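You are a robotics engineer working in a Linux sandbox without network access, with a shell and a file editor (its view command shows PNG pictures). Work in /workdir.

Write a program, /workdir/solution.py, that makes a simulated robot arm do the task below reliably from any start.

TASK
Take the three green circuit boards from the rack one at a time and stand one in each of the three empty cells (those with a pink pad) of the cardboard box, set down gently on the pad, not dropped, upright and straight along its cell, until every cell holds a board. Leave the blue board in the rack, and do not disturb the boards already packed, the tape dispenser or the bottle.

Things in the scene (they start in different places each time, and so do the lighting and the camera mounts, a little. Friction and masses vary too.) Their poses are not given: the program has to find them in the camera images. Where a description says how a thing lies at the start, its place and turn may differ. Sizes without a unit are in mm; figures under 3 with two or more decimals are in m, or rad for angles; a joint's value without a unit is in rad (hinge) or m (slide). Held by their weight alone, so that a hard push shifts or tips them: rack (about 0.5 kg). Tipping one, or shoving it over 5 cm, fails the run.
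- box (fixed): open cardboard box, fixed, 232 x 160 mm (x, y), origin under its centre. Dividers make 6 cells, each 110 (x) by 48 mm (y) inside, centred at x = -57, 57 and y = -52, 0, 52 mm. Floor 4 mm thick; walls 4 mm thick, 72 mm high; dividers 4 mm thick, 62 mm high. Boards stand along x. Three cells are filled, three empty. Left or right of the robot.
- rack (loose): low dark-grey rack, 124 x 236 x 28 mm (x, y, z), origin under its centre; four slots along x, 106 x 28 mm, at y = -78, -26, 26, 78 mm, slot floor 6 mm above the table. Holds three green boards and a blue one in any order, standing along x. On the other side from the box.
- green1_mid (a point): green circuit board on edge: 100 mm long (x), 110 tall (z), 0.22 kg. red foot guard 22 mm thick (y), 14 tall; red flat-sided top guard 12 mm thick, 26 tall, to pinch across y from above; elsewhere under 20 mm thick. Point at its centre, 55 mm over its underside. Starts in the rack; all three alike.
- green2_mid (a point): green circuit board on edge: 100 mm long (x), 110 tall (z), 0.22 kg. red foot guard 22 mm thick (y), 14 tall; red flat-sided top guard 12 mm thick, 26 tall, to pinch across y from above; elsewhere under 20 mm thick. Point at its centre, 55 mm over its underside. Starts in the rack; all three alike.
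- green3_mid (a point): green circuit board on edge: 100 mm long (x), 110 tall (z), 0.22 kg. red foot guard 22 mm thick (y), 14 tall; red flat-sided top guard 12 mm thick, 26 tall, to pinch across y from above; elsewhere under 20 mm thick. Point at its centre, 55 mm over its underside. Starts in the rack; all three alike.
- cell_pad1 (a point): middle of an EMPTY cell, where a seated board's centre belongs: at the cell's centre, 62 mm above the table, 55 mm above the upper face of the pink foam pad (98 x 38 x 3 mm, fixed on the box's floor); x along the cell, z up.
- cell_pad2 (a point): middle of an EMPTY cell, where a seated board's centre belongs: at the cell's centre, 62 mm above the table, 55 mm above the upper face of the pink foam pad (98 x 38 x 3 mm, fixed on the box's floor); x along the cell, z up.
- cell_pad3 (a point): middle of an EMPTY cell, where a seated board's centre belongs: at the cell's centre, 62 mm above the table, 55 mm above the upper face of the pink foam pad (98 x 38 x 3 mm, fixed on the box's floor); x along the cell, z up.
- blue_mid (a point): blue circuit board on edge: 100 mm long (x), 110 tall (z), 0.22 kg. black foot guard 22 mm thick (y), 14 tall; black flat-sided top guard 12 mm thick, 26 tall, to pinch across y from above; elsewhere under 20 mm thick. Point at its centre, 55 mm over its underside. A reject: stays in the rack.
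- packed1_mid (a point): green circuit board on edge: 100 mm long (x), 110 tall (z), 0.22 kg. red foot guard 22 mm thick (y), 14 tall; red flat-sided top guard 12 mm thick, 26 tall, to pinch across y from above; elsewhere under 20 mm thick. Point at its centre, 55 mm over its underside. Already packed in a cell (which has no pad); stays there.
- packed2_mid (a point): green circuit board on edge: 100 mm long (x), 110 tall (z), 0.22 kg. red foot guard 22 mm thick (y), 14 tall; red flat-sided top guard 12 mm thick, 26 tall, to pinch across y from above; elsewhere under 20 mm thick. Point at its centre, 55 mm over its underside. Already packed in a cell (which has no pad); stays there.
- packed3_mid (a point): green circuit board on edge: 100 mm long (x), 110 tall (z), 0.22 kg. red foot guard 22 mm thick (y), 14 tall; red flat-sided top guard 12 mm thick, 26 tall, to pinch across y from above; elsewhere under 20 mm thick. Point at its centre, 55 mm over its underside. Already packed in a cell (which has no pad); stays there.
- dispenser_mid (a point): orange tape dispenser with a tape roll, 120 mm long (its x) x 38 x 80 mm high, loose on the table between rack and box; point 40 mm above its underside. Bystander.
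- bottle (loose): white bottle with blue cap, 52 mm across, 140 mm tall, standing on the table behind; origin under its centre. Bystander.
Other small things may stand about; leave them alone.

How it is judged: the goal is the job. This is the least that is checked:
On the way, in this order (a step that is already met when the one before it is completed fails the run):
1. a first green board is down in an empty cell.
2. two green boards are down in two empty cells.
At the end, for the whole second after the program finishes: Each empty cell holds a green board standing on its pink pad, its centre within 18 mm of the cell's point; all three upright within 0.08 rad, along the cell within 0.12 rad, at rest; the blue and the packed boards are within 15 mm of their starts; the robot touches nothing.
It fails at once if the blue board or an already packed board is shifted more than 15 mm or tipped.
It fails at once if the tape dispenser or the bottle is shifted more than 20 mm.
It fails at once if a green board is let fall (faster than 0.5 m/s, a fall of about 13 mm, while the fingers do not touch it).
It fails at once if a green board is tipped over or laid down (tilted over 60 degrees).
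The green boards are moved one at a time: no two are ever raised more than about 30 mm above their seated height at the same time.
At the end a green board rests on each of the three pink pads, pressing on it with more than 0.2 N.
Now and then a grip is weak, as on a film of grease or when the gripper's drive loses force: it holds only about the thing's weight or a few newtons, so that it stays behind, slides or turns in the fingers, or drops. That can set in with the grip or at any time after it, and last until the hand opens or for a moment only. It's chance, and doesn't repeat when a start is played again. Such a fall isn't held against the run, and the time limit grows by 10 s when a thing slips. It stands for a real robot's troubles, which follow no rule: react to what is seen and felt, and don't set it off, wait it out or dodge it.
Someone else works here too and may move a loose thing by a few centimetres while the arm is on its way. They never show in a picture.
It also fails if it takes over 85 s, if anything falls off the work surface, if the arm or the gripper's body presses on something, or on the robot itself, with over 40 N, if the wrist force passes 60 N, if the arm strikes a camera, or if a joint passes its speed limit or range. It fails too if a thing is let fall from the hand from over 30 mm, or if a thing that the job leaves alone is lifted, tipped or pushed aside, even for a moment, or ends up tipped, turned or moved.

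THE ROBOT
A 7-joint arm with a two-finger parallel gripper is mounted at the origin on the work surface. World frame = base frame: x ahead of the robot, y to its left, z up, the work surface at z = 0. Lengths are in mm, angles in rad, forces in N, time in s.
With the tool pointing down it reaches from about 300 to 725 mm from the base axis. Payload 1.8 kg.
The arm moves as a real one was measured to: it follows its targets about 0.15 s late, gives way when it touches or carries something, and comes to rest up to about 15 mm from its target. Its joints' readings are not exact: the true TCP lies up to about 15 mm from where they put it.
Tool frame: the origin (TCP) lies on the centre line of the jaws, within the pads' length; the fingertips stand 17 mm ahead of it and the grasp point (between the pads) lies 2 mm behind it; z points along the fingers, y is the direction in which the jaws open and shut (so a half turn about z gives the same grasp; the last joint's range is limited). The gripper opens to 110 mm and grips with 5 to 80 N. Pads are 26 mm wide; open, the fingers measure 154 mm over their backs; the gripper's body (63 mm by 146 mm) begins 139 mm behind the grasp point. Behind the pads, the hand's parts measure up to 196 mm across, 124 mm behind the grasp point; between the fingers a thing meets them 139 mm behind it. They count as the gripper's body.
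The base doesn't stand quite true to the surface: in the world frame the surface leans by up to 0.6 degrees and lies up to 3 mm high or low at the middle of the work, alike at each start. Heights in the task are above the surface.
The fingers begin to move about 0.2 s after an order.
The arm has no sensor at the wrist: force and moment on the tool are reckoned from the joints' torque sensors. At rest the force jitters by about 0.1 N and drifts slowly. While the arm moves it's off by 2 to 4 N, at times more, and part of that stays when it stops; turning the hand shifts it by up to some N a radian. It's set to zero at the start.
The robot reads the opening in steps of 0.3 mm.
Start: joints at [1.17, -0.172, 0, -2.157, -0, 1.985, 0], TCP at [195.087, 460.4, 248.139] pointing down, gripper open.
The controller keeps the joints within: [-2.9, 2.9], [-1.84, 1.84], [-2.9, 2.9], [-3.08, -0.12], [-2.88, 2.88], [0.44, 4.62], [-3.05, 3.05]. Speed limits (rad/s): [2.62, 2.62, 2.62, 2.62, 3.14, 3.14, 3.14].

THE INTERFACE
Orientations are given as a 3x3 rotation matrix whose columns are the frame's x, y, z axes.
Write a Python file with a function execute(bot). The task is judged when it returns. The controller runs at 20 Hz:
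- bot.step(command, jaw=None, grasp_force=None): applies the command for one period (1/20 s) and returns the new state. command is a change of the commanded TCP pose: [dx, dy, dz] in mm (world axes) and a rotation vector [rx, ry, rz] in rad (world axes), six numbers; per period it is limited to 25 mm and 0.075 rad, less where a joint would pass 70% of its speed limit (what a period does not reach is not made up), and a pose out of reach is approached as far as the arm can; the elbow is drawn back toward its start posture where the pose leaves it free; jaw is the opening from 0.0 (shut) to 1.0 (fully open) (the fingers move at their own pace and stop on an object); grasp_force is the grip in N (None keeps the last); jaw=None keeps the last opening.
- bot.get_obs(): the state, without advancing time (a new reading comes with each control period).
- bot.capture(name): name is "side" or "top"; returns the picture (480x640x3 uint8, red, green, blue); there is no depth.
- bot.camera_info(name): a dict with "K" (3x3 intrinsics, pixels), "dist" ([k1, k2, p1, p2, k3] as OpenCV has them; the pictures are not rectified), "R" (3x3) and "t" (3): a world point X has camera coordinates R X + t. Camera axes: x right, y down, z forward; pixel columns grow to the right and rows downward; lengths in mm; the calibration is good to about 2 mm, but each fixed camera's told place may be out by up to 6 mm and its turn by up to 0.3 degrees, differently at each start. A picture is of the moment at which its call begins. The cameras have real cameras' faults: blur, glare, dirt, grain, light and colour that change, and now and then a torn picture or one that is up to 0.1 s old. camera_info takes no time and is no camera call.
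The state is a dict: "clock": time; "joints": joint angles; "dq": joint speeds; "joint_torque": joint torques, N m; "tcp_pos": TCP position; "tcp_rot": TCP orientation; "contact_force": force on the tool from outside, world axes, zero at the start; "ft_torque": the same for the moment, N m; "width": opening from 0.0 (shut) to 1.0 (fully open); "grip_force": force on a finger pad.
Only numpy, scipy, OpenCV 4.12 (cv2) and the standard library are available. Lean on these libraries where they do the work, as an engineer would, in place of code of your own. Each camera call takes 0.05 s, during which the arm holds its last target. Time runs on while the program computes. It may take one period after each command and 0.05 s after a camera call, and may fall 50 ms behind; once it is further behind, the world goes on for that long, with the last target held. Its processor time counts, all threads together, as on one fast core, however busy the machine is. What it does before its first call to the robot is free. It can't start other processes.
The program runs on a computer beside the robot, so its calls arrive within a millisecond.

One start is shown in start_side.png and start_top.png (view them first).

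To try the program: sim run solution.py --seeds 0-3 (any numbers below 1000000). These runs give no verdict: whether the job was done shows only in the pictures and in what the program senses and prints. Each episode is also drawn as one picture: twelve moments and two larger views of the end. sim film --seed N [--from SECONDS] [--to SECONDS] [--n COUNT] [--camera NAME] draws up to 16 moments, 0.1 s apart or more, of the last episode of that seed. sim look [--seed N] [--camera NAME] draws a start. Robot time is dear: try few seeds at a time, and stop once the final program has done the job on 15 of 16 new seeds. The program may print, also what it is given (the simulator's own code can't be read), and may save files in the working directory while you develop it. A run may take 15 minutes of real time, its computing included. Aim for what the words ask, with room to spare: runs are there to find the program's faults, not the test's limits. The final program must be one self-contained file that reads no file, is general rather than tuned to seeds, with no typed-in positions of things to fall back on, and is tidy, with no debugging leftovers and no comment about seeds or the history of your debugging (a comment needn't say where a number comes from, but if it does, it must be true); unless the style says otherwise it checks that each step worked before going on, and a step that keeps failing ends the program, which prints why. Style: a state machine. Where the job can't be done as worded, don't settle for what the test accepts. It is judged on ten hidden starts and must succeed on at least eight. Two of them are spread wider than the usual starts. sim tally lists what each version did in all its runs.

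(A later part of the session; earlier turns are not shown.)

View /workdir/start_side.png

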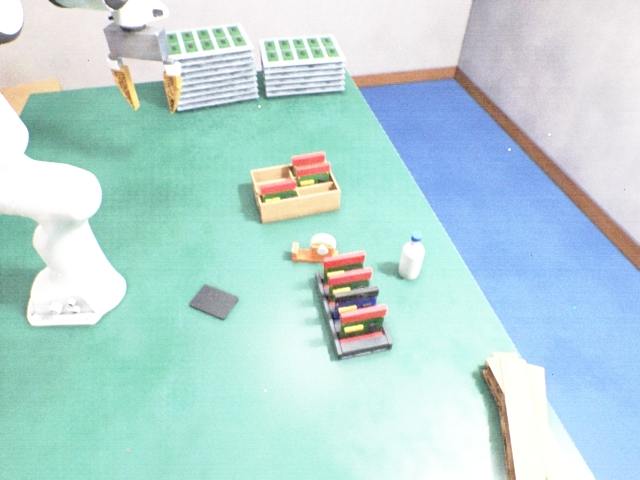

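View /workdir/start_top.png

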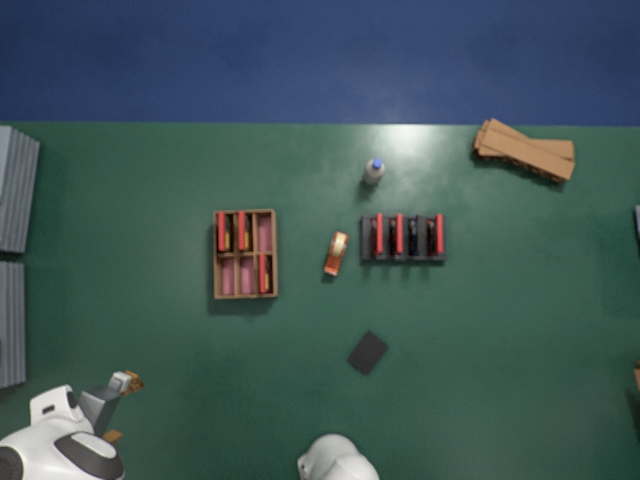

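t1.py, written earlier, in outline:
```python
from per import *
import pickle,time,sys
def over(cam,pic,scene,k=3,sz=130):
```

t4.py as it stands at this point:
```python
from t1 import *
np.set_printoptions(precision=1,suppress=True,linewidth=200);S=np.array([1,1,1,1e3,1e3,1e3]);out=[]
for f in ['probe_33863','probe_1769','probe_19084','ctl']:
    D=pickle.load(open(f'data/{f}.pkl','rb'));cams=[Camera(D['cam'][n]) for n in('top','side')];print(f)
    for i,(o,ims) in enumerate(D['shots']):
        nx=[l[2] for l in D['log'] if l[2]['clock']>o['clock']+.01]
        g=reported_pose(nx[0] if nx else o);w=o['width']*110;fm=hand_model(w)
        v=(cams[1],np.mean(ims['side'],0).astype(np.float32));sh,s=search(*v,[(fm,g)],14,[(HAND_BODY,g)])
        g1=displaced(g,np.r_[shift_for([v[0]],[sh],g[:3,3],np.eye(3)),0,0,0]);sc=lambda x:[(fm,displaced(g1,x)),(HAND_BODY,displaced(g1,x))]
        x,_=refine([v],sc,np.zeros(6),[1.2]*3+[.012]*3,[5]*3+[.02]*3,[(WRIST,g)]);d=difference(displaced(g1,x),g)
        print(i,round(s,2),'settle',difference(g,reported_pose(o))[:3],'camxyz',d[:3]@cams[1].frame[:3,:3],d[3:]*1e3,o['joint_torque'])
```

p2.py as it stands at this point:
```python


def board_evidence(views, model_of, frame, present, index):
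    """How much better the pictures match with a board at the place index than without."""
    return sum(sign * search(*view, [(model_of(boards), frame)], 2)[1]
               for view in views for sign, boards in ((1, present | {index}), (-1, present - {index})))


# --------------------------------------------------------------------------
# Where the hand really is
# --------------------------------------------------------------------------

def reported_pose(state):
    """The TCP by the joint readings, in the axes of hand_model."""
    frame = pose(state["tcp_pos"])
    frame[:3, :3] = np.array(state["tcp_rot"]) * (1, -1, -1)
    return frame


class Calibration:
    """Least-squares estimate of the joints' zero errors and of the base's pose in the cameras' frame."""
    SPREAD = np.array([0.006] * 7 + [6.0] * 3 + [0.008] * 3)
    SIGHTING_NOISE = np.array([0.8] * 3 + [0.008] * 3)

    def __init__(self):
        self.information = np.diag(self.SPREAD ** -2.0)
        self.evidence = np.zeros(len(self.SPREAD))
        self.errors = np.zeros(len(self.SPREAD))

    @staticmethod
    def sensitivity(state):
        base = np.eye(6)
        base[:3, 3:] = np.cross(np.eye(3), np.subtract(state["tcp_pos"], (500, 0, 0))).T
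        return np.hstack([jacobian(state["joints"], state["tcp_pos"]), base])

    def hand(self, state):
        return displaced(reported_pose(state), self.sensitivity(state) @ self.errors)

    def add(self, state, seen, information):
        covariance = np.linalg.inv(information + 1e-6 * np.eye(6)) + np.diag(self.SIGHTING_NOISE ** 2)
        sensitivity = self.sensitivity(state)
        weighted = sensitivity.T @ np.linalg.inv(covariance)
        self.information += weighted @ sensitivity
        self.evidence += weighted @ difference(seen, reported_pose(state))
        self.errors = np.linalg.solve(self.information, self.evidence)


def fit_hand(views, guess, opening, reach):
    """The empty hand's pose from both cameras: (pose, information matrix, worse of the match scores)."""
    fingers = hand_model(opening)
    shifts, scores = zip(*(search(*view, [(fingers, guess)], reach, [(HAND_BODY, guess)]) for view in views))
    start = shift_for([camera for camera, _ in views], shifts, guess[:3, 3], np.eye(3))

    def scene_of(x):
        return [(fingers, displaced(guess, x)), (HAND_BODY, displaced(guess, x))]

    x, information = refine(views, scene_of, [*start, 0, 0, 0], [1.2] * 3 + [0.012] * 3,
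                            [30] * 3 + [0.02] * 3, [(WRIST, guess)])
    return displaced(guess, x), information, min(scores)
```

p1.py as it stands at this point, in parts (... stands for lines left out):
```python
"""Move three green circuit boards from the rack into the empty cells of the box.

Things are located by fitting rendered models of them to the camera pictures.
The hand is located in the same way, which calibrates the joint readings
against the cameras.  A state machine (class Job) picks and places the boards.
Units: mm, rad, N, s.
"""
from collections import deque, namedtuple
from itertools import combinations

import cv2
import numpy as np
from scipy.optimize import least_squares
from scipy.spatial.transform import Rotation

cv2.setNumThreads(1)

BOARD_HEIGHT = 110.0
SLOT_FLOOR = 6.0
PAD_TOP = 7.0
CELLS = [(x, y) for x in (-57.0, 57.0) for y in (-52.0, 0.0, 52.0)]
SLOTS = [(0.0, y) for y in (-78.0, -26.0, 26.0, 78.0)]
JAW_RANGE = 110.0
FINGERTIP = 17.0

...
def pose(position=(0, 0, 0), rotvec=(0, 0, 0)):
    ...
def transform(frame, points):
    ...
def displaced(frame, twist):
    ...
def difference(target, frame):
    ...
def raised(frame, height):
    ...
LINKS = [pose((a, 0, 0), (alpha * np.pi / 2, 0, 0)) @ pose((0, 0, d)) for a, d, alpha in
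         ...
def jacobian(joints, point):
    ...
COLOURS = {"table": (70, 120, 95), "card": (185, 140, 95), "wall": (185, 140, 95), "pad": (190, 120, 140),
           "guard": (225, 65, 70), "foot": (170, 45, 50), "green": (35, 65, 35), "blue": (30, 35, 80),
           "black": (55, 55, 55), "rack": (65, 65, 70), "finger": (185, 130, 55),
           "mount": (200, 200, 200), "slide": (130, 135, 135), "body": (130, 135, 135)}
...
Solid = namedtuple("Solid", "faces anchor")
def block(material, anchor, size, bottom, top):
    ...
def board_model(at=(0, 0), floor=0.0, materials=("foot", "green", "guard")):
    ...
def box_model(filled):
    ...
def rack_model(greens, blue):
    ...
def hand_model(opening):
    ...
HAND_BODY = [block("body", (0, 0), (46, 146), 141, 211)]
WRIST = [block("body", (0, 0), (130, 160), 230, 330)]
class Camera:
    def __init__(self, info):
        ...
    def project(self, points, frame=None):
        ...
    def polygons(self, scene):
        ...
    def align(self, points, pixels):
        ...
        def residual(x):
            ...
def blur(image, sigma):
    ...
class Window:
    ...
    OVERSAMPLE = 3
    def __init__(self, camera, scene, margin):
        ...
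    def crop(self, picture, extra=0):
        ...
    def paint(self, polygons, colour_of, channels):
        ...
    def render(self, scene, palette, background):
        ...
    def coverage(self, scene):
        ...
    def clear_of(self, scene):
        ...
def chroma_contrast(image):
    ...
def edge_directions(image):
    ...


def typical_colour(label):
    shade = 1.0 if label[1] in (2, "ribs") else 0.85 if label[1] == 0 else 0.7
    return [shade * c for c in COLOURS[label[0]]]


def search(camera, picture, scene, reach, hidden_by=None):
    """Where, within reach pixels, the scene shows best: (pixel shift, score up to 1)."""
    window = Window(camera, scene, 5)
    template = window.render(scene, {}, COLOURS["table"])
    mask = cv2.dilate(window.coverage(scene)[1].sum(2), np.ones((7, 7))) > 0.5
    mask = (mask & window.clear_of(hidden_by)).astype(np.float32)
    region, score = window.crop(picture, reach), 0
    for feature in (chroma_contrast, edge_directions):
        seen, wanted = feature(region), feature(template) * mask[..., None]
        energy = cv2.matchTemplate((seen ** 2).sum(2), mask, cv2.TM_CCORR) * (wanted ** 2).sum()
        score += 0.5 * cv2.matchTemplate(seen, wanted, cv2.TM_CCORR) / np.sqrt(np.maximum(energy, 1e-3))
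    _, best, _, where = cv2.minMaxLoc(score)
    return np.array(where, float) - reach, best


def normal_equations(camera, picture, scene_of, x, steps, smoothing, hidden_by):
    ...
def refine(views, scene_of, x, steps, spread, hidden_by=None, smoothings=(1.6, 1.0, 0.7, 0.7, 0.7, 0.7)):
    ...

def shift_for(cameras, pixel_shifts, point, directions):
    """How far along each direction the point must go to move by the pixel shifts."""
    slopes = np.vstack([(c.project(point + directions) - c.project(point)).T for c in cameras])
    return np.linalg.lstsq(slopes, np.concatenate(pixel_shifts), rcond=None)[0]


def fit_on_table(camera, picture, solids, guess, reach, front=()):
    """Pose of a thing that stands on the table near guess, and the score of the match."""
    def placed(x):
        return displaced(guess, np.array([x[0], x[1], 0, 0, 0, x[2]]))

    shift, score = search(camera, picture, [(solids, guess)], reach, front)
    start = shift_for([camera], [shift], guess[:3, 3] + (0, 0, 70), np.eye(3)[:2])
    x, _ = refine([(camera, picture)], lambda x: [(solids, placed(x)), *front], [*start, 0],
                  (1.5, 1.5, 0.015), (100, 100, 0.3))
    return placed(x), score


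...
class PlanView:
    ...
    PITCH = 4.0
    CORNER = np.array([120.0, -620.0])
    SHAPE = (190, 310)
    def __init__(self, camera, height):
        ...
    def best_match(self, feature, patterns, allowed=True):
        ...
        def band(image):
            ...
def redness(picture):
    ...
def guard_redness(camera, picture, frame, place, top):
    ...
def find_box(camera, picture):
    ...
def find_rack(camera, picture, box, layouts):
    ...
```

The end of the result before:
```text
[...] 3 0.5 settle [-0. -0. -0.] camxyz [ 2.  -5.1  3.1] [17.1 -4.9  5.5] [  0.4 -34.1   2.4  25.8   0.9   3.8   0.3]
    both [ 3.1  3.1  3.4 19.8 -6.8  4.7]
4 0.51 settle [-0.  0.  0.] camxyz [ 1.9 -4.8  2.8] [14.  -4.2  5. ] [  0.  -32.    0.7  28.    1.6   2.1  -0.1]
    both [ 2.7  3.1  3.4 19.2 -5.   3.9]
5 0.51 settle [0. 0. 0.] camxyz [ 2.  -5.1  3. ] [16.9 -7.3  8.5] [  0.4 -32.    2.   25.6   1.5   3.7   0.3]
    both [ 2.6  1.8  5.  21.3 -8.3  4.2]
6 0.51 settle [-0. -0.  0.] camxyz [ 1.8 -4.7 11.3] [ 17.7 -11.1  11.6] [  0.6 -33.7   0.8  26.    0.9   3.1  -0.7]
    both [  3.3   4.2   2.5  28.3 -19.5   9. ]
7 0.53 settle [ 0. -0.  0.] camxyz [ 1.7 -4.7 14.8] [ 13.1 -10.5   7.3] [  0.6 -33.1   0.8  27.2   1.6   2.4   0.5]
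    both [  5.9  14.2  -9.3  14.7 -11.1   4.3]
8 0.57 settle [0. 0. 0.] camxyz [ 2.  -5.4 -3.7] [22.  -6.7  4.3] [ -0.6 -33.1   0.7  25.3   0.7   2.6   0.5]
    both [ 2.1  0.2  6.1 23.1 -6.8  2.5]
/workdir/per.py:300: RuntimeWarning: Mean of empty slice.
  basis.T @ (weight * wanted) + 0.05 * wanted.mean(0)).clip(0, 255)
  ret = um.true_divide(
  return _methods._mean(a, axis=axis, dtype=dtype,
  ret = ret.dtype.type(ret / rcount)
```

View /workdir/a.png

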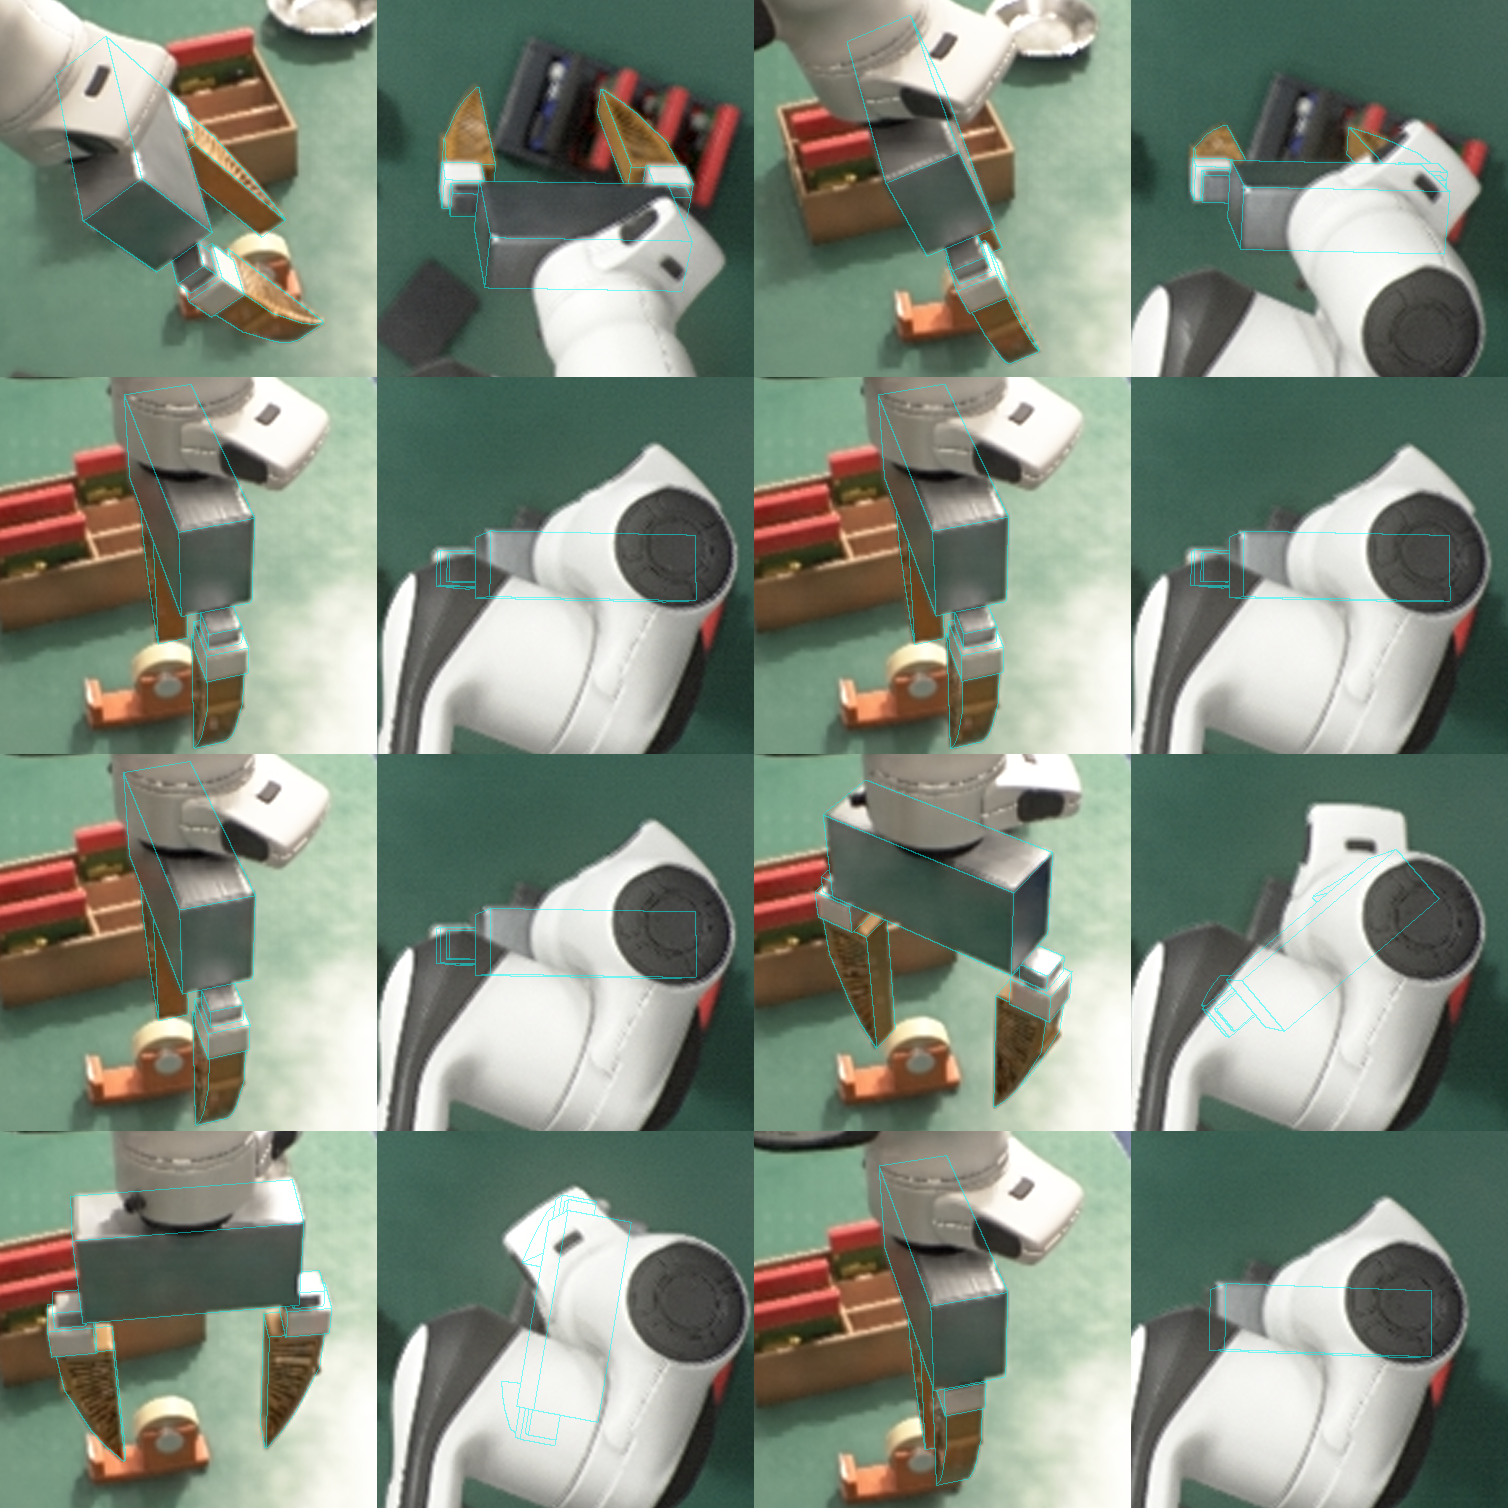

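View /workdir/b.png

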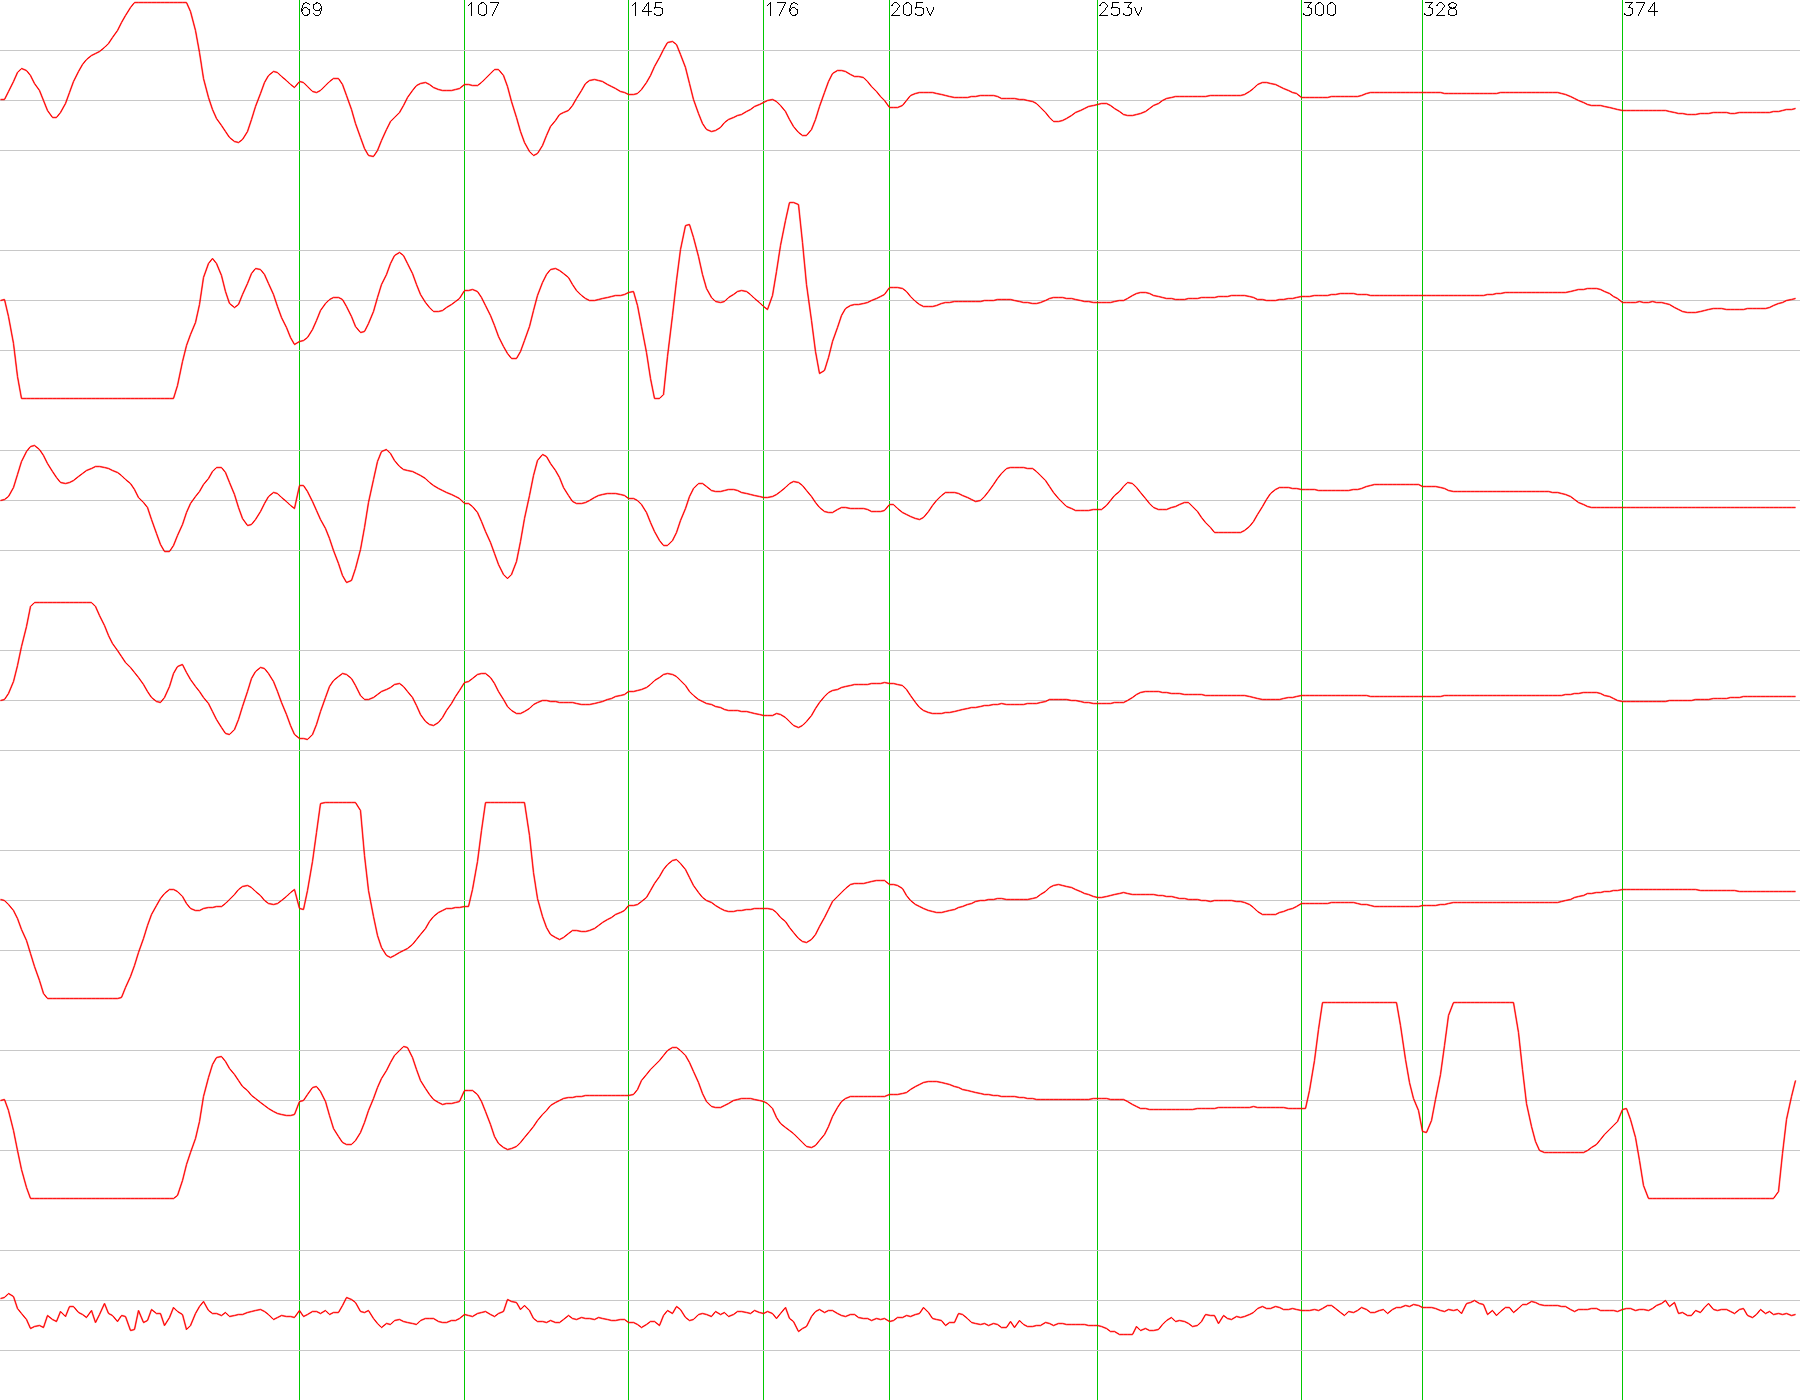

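```bash
cd /workdir; cat > t6.py <<'E'
from t1 import *
np.set_printoptions(precision=1,suppress=True,linewidth=200);S=np.array([1,1,1,1e3,1e3,1e3]);M=[]
for f,sd,two in [('probe_33863',0,(1,3,4)),('probe_1769',1,(1,3,4)),('probe_19084',2,(1,3,4)),('ctl',2,(1,)),('ctl2',2,(1,2))]:
    D=pickle.load(open(f'data/{f}.pkl','rb'));cams=[Camera(D['cam'][n]) for n in('top','side')]
    V=lambda i:[(c,np.mean(D['shots'][i][1][n],0).astype(np.float32)) for c,n in zip(cams,('top','side'))]
    v=V(0);b,fl=find_box(*v[0]);b,_=fit_on_table(*v[0],box_model(fl),b,4);r,l=find_rack(*v[0],b,LAY);r,_=fit_on_table(*v[0],rack_model(*l),r,4)
    bs,s1=fit_on_table(*v[1],box_model(fl),b,10);rs,s2=fit_on_table(*v[1],rack_model(*l),r,10)
    P=[(x,y,70) for x in(-40,40) for y in(-40,40)]
    cams[1].align(np.vstack([transform(b,P),transform(r,P)]),cams[1].project(np.vstack([transform(bs,P),transform(rs,P)])))
    cal=Calibration()
    for i in list(two)+[i for i in range(len(D['shots'])) if i not in two]:
        o=D['shots'][i][0];w=o['width']*110
        if i in two: h,inf,s=fit_hand(V(i),reported_pose(o),w,14);cal.add(o,h,inf)
        else:
            if i==0 and 'ctl' in f:continue
            g=cal.hand(o);fm=hand_model(w);x,inf=refine(V(i)[1:],lambda x:[(fm,displaced(g,x)),(HAND_BODY,displaced(g,x))],np.zeros(6),[1.2]*3+[.012]*3,[30]*3+[.04]*3,[(WRIST,g)],(2,1.6,1,.7,.7,.7,.7));h=displaced(g,x)
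        M.append((sd,f,i,o,difference(h,reported_pose(o)),inf))
pickle.dump(M,open('data/M.pkl','wb'))
E
cat > t7.py <<'E'
from t1 import *
np.set_printoptions(precision=1,suppress=True,linewidth=200);S=np.array([1,1,1,1e3,1e3,1e3]);M=pickle.load(open('data/M.pkl','rb'))
for sh,fl,per in[(1e-6,1e-9,.006),(1e-6,1e-9,.02),(.02,1e-9,.001),(.02,1e-9,.003),(1e-6,1e-3,.003),(.02,1e-3,.002)]:
    sp=np.r_[[sh]*7,[fl]*7,[3]*3,[.008]*3,([per]*7+[5]*3+[.003]*3)*3];A=np.diag(sp**-2);b=0;R=[]
    for sd,f,i,o,d,inf in M:
        s=Calibration.sensitivity(o);H=np.zeros((6,59));H[:,:7]=s[:,:7];H[:,7:14]=s[:,:7]*o['joint_torque'];H[:,14:20]=s[:,7:];H[:,20+13*sd:33+13*sd]=s
        W=np.linalg.inv(4*np.linalg.inv(inf)+np.diag([.4]*3+[.003]*3)**2);A+=H.T@W@H;b=b+H.T@W@d;R.append((H,W,d))
    x=np.linalg.solve(A,b);chi=sum((d-H@x)@W@(d-H@x) for H,W,d in R)
    print(sh,fl,per,'chi',round(chi),'of',6*len(R),'nll',round(chi+np.sum((x/sp)**2)+np.linalg.slogdet(A)[1]+2*np.log(sp).sum()),x[:7]*1e3,x[7:14]*1e4,x[14:20]*S)
    if sh==.02 and per==.003:
        print(x[20:].reshape(3,13)*np.r_[[1e3]*7,S])
        for (H,W,d),m in zip(R,M):print(m[1],m[2],d*S,(d-H@x)*S,round((d-H@x)@W@(d-H@x)))
E
export OPENBLAS_NUM_THREADS=1; python3 t6.py; python3 t7.py
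```

```text
1e-06 1e-09 0.006 chi 270 of 186 nll 468 [ 0. -0.  0. -0.  0.  0. -0.] [-0.  0. -0. -0.  0.  0.  0.] [ 0.5  0.8 -0.4 -3.2  0.5 -0.5]
1e-06 1e-09 0.02 chi 247 of 186 nll 436 [ 0. -0.  0. -0.  0.  0. -0.] [-0.  0. -0.  0.  0.  0.  0.] [ 0.5  0.6 -0.3 -3.4  0.4 -1.8]
0.02 1e-09 0.001 chi 262 of 186 nll 405 [ -1.5   0.5   5.4  -2.5  28.2   3.4 -21.4] [ 0.  0. -0.  0.  0.  0.  0.] [ 0.5  0.6 -0.3 -3.1  0.2 -2.5]
0.02 1e-09 0.003 chi 252 of 186 nll 404 [ -0.8   0.1   4.6  -3.1  27.8   3.5 -21.6] [ 0.  0. -0.  0.  0.  0.  0.] [ 0.6  0.6 -0.3 -3.   0.1 -2.4]
[[-0.6  0.2 -1.7 -3.7 -0.8  0.4 -2.5 -3.4  7.4  3.   0.4  2.  -2. ]
 [ 1.  -1.1 -0.3  1.1  0.1 -0.1  0.7  4.7 -0.8 -1.3 -0.5 -1.6  1.1]
 [-0.4  0.9  2.1  2.5  1.3 -0.2  1.3  0.3 -4.9 -2.5 -0.3 -0.4  0.5]]
probe_33863 1 [-5.   9.4 -0.2  8.5  8.8  5. ] [-0.4  0.3  1.1  7.5 -4.7  5.2] 4
probe_33863 3 [-5.3  9.4  0.2  3.3 13.4 -0.7] [-0.9  0.2  0.2  1.   7.1  0.7] 2
probe_33863 4 [-4.4 10.1 -0.1 -1.6 -0.8 -0.5] [ 0.3 -0.4 -0.9 -4.4 -2.5  0.5] 1
probe_33863 0 [-8.8 21.7 -4.8 10.8 38.3 29.2] [-0.6  9.9 -4.   6.8 12.7 18.9] 11
probe_33863 2 [-8.6  1.5  9.8 46.5  8.1 20.4] [ -2.6 -13.   10.6  29.5  -5.7  12.8] 19
probe_33863 5 [ -1.8  17.4   3.   39.6 -14.9  17.6] [  0.6   1.5   2.7  19.9 -11.9  10. ] 4
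probe_33863 6 [-1.9 19.4 -3.5  9.9 -0.4 -1.2] [ 0.4  3.1 -4.3 -9.3  3.4 -8. ] 4
probe_1769 1 [ 4.1  3.7 -2.1  8.2  2.9  0.9] [ 0.4  0.3  0.5  4.2 -1.7 -1.4] 2
probe_1769 3 [ 5.   2.6 -1.5  1.8 -2.1  5.6] [-0.2  0.7 -0.4 -1.3  0.9  5. ] 2
probe_1769 4 [ 5.2  1.6 -0.4 -2.4 -7.3  6.9] [-0.3 -0.4 -0.3 -4.7 -0.4  6.8] 3
probe_1769 0 [ -1.4  -2.5  -0.9   8.6  13.3 -13. ] [  1.7  -7.7   2.8   0.2  -7.1 -25.8] 12
probe_1769 2 [ 1.2  6.4 -5.5 -3.8 17.8 -5.9] [ -1.   -2.6  -3.  -22.9  12.4 -15.8] 8
probe_1769 5 [  7.3   4.6   8.2  34.6 -14.9   8.3] [-1.1 -4.2  9.2 16.6 -2.7 -1.6] 13
probe_1769 6 [  8.4   8.7  -2.4  17.3 -14.2  16.7] [-0.1  0.6 -1.4  0.8 -1.6  8. ] 1
probe_19084 1 [-0.7 -1.  -3.4  3.4  6.2  0.7] [-0.4 -0.7  0.8 -0.9 -0.5 -0.6] 2
probe_19084 3 [ 1.3 -2.5 -3.2 -5.7 -1.3  2.6] [-0.  -0.3 -0.8 -8.6 -0.3  3.5] 5
probe_19084 4 [ 1.3 -3.4 -0.9 -6.  -7.4  0.8] [-0.3 -1.   0.3 -7.5 -2.2  2.3] 5
probe_19084 0 [-7.1 -2.6 -3.4 -3.9 22.6  1.3] [  0.5  -4.5   1.5 -12.1   0.1 -10.7] 3
probe_19084 2 [-2.9 -1.3 -0.5 24.   4.3  6.3] [-1.  -7.   3.6  4.1 -3.3 -2.7] 3
probe_19084 5 [ 2.8 -1.8  6.  23.  -8.2 -2.4] [ -1.8  -7.1   8.6   4.4   2.3 -11.4] 14
probe_19084 6 [  3.8   0.3   2.4  20.4 -13.3   5.4] [-0.8 -4.1  4.7  3.6 -2.5 -2.2] 2
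ctl 1 [ 1.1 -2.3 -2.8  8.1 -9.  -6.6] [ 0.1  0.3  0.1  7.7 -6.8 -5.6] 11
ctl 2 [  8.2  10.2  -5.6  21.5 -22.5  11.6] [  0.4   3.1  -3.6   2.9  -5.6 -11.7] 55
ctl2 1 [ 1.8 -1.5 -0.   0.8 -7.   4.4] [-0.1 -0.3  1.1 -2.8 -1.3  3.6] 5
ctl2 2 [ 3.2  2.8 -1.8 12.  -0.6  5.6] [-0.3  0.1 -0.2  0.7  8.3 -1.3] 3
ctl2 3 [ 3.6  1.4  2.5 19.2 -5.8  9.8] [-1.  -4.7  5.1 -1.1  4.5 -1.4] 9
ctl2 4 [ 3.3  0.8  3.1 19.1 -6.1  9.5] [-1.3 -5.2  5.8 -1.1  4.3 -1.7] 12
ctl2 5 [ 3.4  0.5  3.7 21.8 -9.1 10.2] [-1.2 -5.6  6.4  1.5  1.5 -1. ] 12
ctl2 6 [  5.6   9.2  -5.7  24.  -11.5  20.3] [ 1.   3.2 -3.   3.7 -0.9  9.1] 4
ctl2 7 [  5.6   9.9  -7.1  11.6 -10.5   8.9] [ 1.   3.8 -4.4 -8.6  0.1 -2.3] 15
ctl2 8 [ 3.3  0.9  3.6 23.4 -8.1 12.5] [-1.4 -5.2  6.2  3.1  2.4  1.3] 8
1e-06 0.001 0.003 chi 304 of 186 nll 543 [ 0. -0.  0. -0.  0.  0. -0.] [-3.3 -0.  -3.3 -1.3 52.   0.3  6.7] [ 1.   1.   0.2 -2.8 -0.2  1.9]
0.02 0.001 0.002 chi 247 of 186 nll 415 [ -2.9  -0.6   7.4  -6.9  25.7   2.6 -20.6] [ 1.5  0.1 -1.4  0.9 14.3  4.8  4.9] [ 0.7  0.6 -0.2 -2.8  0.5 -2.5]
```

```bash
cd /workdir; python3 - <<'E'
s=open('p2.py').read()
s=s.replace("[0.006] * 7 + [6.0] * 3 + [0.008] * 3","[0.008] * 4 + [0.02] * 3 + [6.0] * 3 + [0.006] * 3").replace("[0.8] * 3 + [0.008] * 3","[0.6] * 3 + [0.007] * 3")
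s=s.replace("def board_evidence(views, model_of, frame, present, index):","def board_evidence(views, model_of, frame, present, index, hidden_by=None):").replace("frame)], 2)[1]","frame)], 2, hidden_by)[1]")
s+='''

def hand_scene(hand, opening):
    return [(hand_model(opening), hand), (HAND_BODY, hand), (WRIST, hand)]


def fit_held_board(camera, picture, hand, guess, behind):
    """The board's pose in the hand, where it can only slide and turn flat between the pads, and the score."""
    def in_hand(x):
        return pose((x[0], 0, x[1]), (0, x[2], 0)) @ guess

    board, fingers = board_model(), hand_model(GUARD_THICKNESS)
    eye = transform(np.linalg.inv(hand), camera.frame[:3, 3])
    hidden_by = [([s for s in fingers if s.anchor[1] * eye[1] > 0], hand), (HAND_BODY, hand)]
    far_finger = ([s for s in fingers if s.anchor[1] * eye[1] <= 0], hand)
    trials = [(*search(camera, picture, [(board, hand @ in_hand((0, 0, turn)))], 14, hidden_by), turn)
              for turn in (-0.45, -0.3, -0.15, 0, 0.15, 0.3, 0.45)]
    shift, score, turn = max(trials, key=lambda trial: trial[1])
    start = shift_for([camera], [shift], hand[:3, 3] - (0, 0, 40), hand[:3, [0, 2]].T)
    x, _ = refine([(camera, picture)], lambda x: [*behind, far_finger, (board, hand @ in_hand(x))],
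                  [*start, turn], (1.2, 1.5, 0.02), (50, 50, 0.5), hidden_by)
    return in_hand(x), score
'''
open('p2.py','w').write(s)
s=open('p1.py').read()
s=s.replace("SLOT_FLOOR = 6.0","GUARD_THICKNESS = 12.0\nSLOT_FLOOR = 6.0").replace("from itertools import combinations\n","")
s=s.replace("reach, front=()):","reach, hidden_by=None):").replace("reach, front)","reach, hidden_by)").replace("placed(x)), *front]","placed(x))]").replace("(100, 100, 0.3))","(100, 100, 0.3), hidden_by)")
open('p1.py','w').write(s)
E
cat > p4.py <<'E'


# --------------------------------------------------------------------------
# The job
# --------------------------------------------------------------------------

class GiveUp(Exception):
    pass


class Job:
    """The state machine: each state is a method that returns the next state, or None when done."""
    GRASP_HEIGHT = BOARD_HEIGHT - 32 + FINGERTIP  # TCP over the board's underside
    HOVER = 55.0  # over the grasp
    CARRY_HEIGHT = 158.0  # of the board's underside, which clears the bottle
    APPROACH_OPENING = 35.0
    RELEASE_OPENING = 30.0
    GRIP_FORCE = 60.0
    GOOD_MATCH = 0.4
    MAX_RETRIES = 4
    # Hand poses in which both cameras see the fingers.
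    SHOWINGS = [pose((500, 260, 230), (-0.4, 0, 0)) @ pose(rotvec=(0, 0, 1.3)),
                pose((600, 120, 230), (0, -0.5, 0)),
                pose((560, -200, 230), (0, -0.5, 0))]

    def __init__(self, bot):
        self.bot = bot
        self.cameras = {name: Camera(bot.camera_info(name)) for name in ("top", "side")}
        self.calibration = Calibration()
        self.arm = Arm(bot, self.calibration)
        self.box = self.rack = None  # poses
        self.filled, self.greens, self.blue = set(), set(), None  # cell and slot numbers
        self.slot = self.cell = None  # those in work
        self.in_hand = None  # pose of the held board in the hand
        self.nudge = 0.0  # correction along the cell, learnt by touch
        self.retries = Counter()

    def run(self):
        state = self.survey
        while state:
            state = state()

    def retry(self, state, reason):
        self.retries[reason] += 1
        if self.retries[reason] > self.MAX_RETRIES:
            raise GiveUp(reason)
        print(f"{self.arm.state['clock']:.1f} s: {reason}")
        return state

    def view(self, name, frames=4):
        """A camera and the mean of several of its pictures, each pixel's extremes left out."""
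        stack = np.array([self.bot.capture(name) for _ in range(frames)])
        self.arm.state = self.bot.get_obs()
        return self.cameras[name], (stack.sum(0, np.float32) - stack.min(0) - stack.max(0)) / (frames - 2)

    def rack_model(self, greens):
        return rack_model(greens, self.blue)

    def holding(self):
        return abs(self.arm.opening - GUARD_THICKNESS) < 5

    def pressing(self, limit):
        """A condition that holds once the hand is pushed up by limit more than now."""
        unloaded = self.arm.force[2]
        return lambda: self.arm.state["contact_force"][2] - unloaded > limit

    def over_slot(self, height):
        return self.rack @ pose((*SLOTS[self.slot], SLOT_FLOOR + self.GRASP_HEIGHT + height))

    def over_cell(self, height):
        """The hand pose that has the held board upright over its cell, its underside at this height."""
        x, y = CELLS[self.cell]
        return self.box @ pose((x + self.nudge, y, height)) @ np.linalg.inv(self.in_hand)

    # States

    def survey(self):
        top, side = views = [self.view("top", 5), self.view("side", 5)]
        box, filled = find_box(*top)
        box, box_score = fit_on_table(*top, box_model(filled), box, 4)
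        rack, (self.greens, self.blue) = find_rack(*top, box, [({0, 1, 2, 3} - {i}, i) for i in range(4)])
        rack, rack_score = fit_on_table(*top, self.rack_model(self.greens), rack, 4)
        side_box, side_box_score = fit_on_table(*side, box_model(filled), box, 10)
        side_rack, side_rack_score = fit_on_table(*side, self.rack_model(self.greens), rack, 10)
        if min(box_score, rack_score, side_box_score, side_rack_score) < self.GOOD_MATCH:
            return self.retry(self.survey, "the box and the rack are not both recognised")

        marks = [(x, y, 70) for x in (-40, 40) for y in (-40, 40)]
        side[0].align(np.vstack([transform(frame, marks) for frame in (box, rack)]),
                      side[0].project([transform(frame, marks) for frame in (side_box, side_rack)]))
        evidence = [board_evidence(views, box_model, box, filled, i) for i in range(len(CELLS))]
        self.filled = set(np.argsort(evidence)[3:].tolist())
        self.box, self.rack = box, rack
        return self.calibrate

    def calibrate(self):
        sightings = 0
        for showing in self.SHOWINGS:
            self.arm.move(showing)
            self.arm.wait(0.5)
            views = [self.view("top", 3), self.view("side", 3)]
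            seen, information, score = fit_hand(views, self.arm.hand, self.arm.opening, 14)
            if score > 0.3:
                self.calibration.add(self.arm.state, seen, information)
                sightings += 1
        if sightings < 2:
            return self.retry(self.calibrate, "the hand is not recognised")
        return self.approach

    def approach(self):
        self.slot = min(self.greens)
        self.cell = max(set(range(len(CELLS))) - self.filled, key=lambda i: CELLS[i][1])
        self.arm.set_jaw(self.APPROACH_OPENING)
        self.arm.move(self.over_slot(self.HOVER))
        self.arm.settle(2.0)
        rack, score = fit_on_table(*self.view("side", 3), self.rack_model(self.greens), self.rack, 30,
                                   hand_scene(self.arm.hand, self.arm.opening))
        place = (*SLOTS[self.slot], 0)
        if score < self.GOOD_MATCH or np.linalg.norm(transform(rack, place) - transform(self.rack, place)) > 5:
            return self.retry(self.inspect, "the rack is not where it was")
        return self.grasp

    def grasp(self):
        blocked = self.pressing(6.0)
        if not (self.arm.move(self.over_slot(0), 70, 250, blocked) and self.arm.settle(1.2, 0.6, blocked)):
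            return self.retry(self.withdraw, "the fingers met something on the way down")
        self.arm.set_jaw(0, self.GRIP_FORCE)
        self.arm.wait(0.6)
        if not self.holding():
            return self.retry(self.withdraw, "the fingers did not close on the top guard")
        self.in_hand, self.nudge = pose((0, 0, -self.GRASP_HEIGHT)), 0.0
        return self.lift

    def lift(self):
        def lost():
            return not self.holding()

        if not self.arm.move(self.over_slot(self.CARRY_HEIGHT), 180, 200, lost):
            return self.retry(self.withdraw, "the board slipped out on the way up")
        return self.carry

    def carry(self):
        def lost():
            return not self.holding()

        if not (self.arm.move(self.over_cell(self.CARRY_HEIGHT), 380, 700, lost) and self.arm.settle(2.5, 0.8, lost)):
            return self.retry(self.withdraw, "the board slipped out on the way to the box")
        return self.align

    def align(self):
        in_hand, score = fit_held_board(*self.view("side", 3), self.arm.hand, self.in_hand, [])
        if score < self.GOOD_MATCH:
            return self.retry(self.align, "the held board is not recognised")
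        self.in_hand = in_hand
        return self.insert

    def insert(self):
        arm = self.arm
        blocked = self.pressing(5.0)
        free = (arm.move(self.over_cell(130), 100, 400, blocked) and arm.move(self.over_cell(82), 100, 300, blocked)
                and arm.settle(1.2, 0.6, blocked) and arm.move(self.over_cell(PAD_TOP + 8), 50, 200, blocked))
        if free:
            arm.move(self.over_cell(PAD_TOP - 15), 15, 200, self.pressing(3.5))
        arm.wait(0.2)
        height = (arm.hand @ self.in_hand)[2, 3]
        print('touch', height, free)
        if height > 45:
            raise GiveUp('rim')
        return self.release

    def release(self):
        self.arm.set_jaw(self.RELEASE_OPENING)
        self.arm.wait(0.5)
        self.arm.move(raised(self.arm.target, self.HOVER + 15), 120, 300)
        self.filled.add(self.cell)
        self.greens.discard(self.slot)
        return self.approach if self.greens else self.inspect

    def withdraw(self):
        self.arm.set_jaw(self.APPROACH_OPENING)
        self.arm.wait(0.5)
        self.arm.move(raised(self.arm.target, max(0, 190 - self.arm.target[2, 3])), 120, 300)
        return self.inspect

    def inspect(self):
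        self.arm.move(pose((290, np.copysign(280, self.arm.hand[1, 3]), 280)))
        self.arm.wait(0.2)
        top, side = views = [self.view("top"), self.view("side")]
        self.filled = {i for i in range(len(CELLS)) if board_evidence(views, box_model, self.box, self.filled, i) > 0}
        if len(self.filled) == len(CELLS):
            return None
        self.rack, score = fit_on_table(*top, self.rack_model(self.greens), self.rack, 30)
        self.greens = {i for i in range(4) if i != self.blue and board_evidence(views, self.rack_model, self.rack, self.greens, i) > 0}
        if not self.greens:
            raise GiveUp("lost")
        return self.approach


def execute(bot):
    try:
        Job(bot).run()
        print("Done: every cell holds a board.")
    except GiveUp as reason:
        print(f"Stopped: {reason}.")
E
sed -i 's/import deque/import Counter, deque/' p1.py
cat > devtail.py <<'E'

import pickle as _pk, traceback as _tb
np.set_printoptions(precision=1,suppress=True,linewidth=200)
_D={'log':[],'views':[],'calls':[]};_cur=['']
_S=np.array([1,1,1,1e3,1e3,1e3])
def _wrap(name,show):
    f=globals()[name]
    def g(*a,**k):
        r=f(*a,**k);_D['calls'].append((name,len(_D['views']),r));t=show(a,r)
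        if t:print('   ',name,t)
        return r
    globals()[name]=g
_wrap('fit_hand',lambda a,r:f"{r[2]:.2f} {difference(r[0],a[1])*_S}")
_wrap('fit_on_table',lambda a,r:_cur[0]!='survey' and f"{r[1]:.2f} {(difference(r[0],a[3])*_S)[[0,1,5]]}")
_wrap('fit_held_board',lambda a,r:f"{r[1]:.2f} {(difference(r[0],a[3])*_S)[[0,2,4]]}")
_t=Arm.tick
def _tick(s,*a,**k):
    _t(s,*a,**k);_D['log'].append((_cur[0],s.state,s.hand,s.targets[0]))
Arm.tick=_tick
_v=Job.view
def _view(s,n,*a):
    r=_v(s,n,*a);_D['views'].append((n,_cur[0],s.arm.state,s.arm.hand,r[1].round().astype(np.uint8)));return r
Job.view=_view
def execute(bot):
    j=Job(bot);st=j.survey;seq=[]
    try:
        while st:
            _cur[0]=st.__name__;seq.append(f"{st.__name__[:4]}{bot.get_obs()['clock']:.1f}");st=st()
            if _cur[0]=='calibrate':print('    cal',j.calibration.errors*np.r_[[1e3]*7,_S],'box',j.box[:2,3],'rack',j.rack[:2,3])
        print('DONE')
    except GiveUp as e:print('GIVEUP',e)
    except Exception:print(_tb.format_exc())
    finally:
        key=int(abs(bot.camera_info('top')['t'][0])*1000);print(key,' '.join(seq))
        _D.update(cam={n:bot.camera_info(n) for n in j.cameras},side=j.cameras['side'].frame,box=j.box,rack=j.rack,blue=j.blue,err=j.calibration.errors)
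        _pk.dump(_D,open(f'data/run_{key}.pkl','wb'))
E
cat > mk.sh <<'E'
cat p1.py p2.py p3.py p4.py > solution.py; cat solution.py devtail.py > dev.py
E
sh mk.sh; sim run dev.py --seeds 1-2
```

```text
seed 1: ran (55.9 s, 2.55 s of it while the program computed)
  peaks (forces smoothed over 0.04 s; joint_speed as a share of its limit): {'wrist_N': 3.95, 'joint_speed': 0.43}
  printed:
        fit_hand 0.71 [-10.2  18.1  -6.9  25.9  34.4  11.8]
        fit_hand 0.33 [-2.  -0.3 -1.  -8.2  4.2 -5.8]
        fit_hand 0.49 [-3.5 -1.9  3.8 -4.   5.4  1.6]
        cal [ -0.    5.3   2.7  -1.8  32.1   2.4 -21.3  -4.8   8.2   1.3  -5.6   4.7  -4.1] box [617.3 188.5] rack [ 472.1 -190.1]
        fit_on_table 0.74 [-0.4  0.1  4.2]
        fit_held_board 0.69 [-2.2  0.2  6.2]
    touch 7.500713077150138 True
        fit_on_table 0.75 [ 0.5  0.1 -8.5]
        fit_held_board 0.66 [  1.2  -1.5 -25.7]
    touch 5.988414689219226 True
        fit_on_table 0.73 [  0.6   0.  -11. ]
        fit_held_board 0.56 [  1.4  -1.3 -24.1]
    touch 7.823752646206316 True
    DONE
    33863 surv0.0 cali1.8 appr9.2 gras10.9 lift13.2 carr15.0 alig17.4 inse17.6 rele21.9 appr23.3 gras26.0 lift28.2 carr30.1 alig32.2 inse32.4 rele37.0 appr38.4 gras40.7 lift43.0 carr44.8 alig46.4 inse46.6 rele50.9 insp52.3
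seed 2: ran (57.15 s, 2.45 s of it while the program computed)
  peaks (forces smoothed over 0.04 s; joint_speed as a share of its limit): {'wrist_N': 5.63, 'joint_speed': 0.44}
  printed:
        fit_hand 0.73 [-0.5 11.5 -6.8 17.9 22.   7.8]
        fit_hand 0.69 [ 0.  -2.   2.8 10.9 -0.2  2.4]
        fit_hand 0.46 [ 3.5  2.5 -2.1  2.7 -5.1  0. ]
        cal [ 2.9  1.8  2.7 -3.6 28.4 11.  -9.5  5.   0.2 -0.9 -0.7  1.2  1.5] box [ 571.5 -227.3] rack [466.3 222.2]
        fit_on_table 0.75 [-0.4  0.2  9.2]
        fit_held_board 0.80 [-0.5  1.2 -9.4]
    touch 10.176710422769531 True
        fit_on_table 0.77 [0.  0.2 3.3]
        fit_held_board 0.76 [ -0.8  -0.3 -15.1]
    touch 8.871960907326311 True
        fit_on_table 0.78 [ 0.  -0.2  1.8]
        fit_held_board 0.70 [-6.3 -0.3 10.4]
    touch 7.682912035791929 True
    DONE
    1769 surv0.0 cali1.8 appr9.1 gras11.2 lift13.4 carr15.2 alig17.6 inse17.8 rele22.1 appr23.5 gras26.1 lift28.3 carr30.1 alig32.7 inse32.9 rele37.2 appr38.6 gras41.0 lift43.2 carr45.0 alig47.4 inse47.6 rele52.1 insp53.6
seed 1 drawn, picture: /workdir/pics/film_7_1.png
seed 2 drawn, picture: /workdir/pics/film_7_2.png
2 run
```

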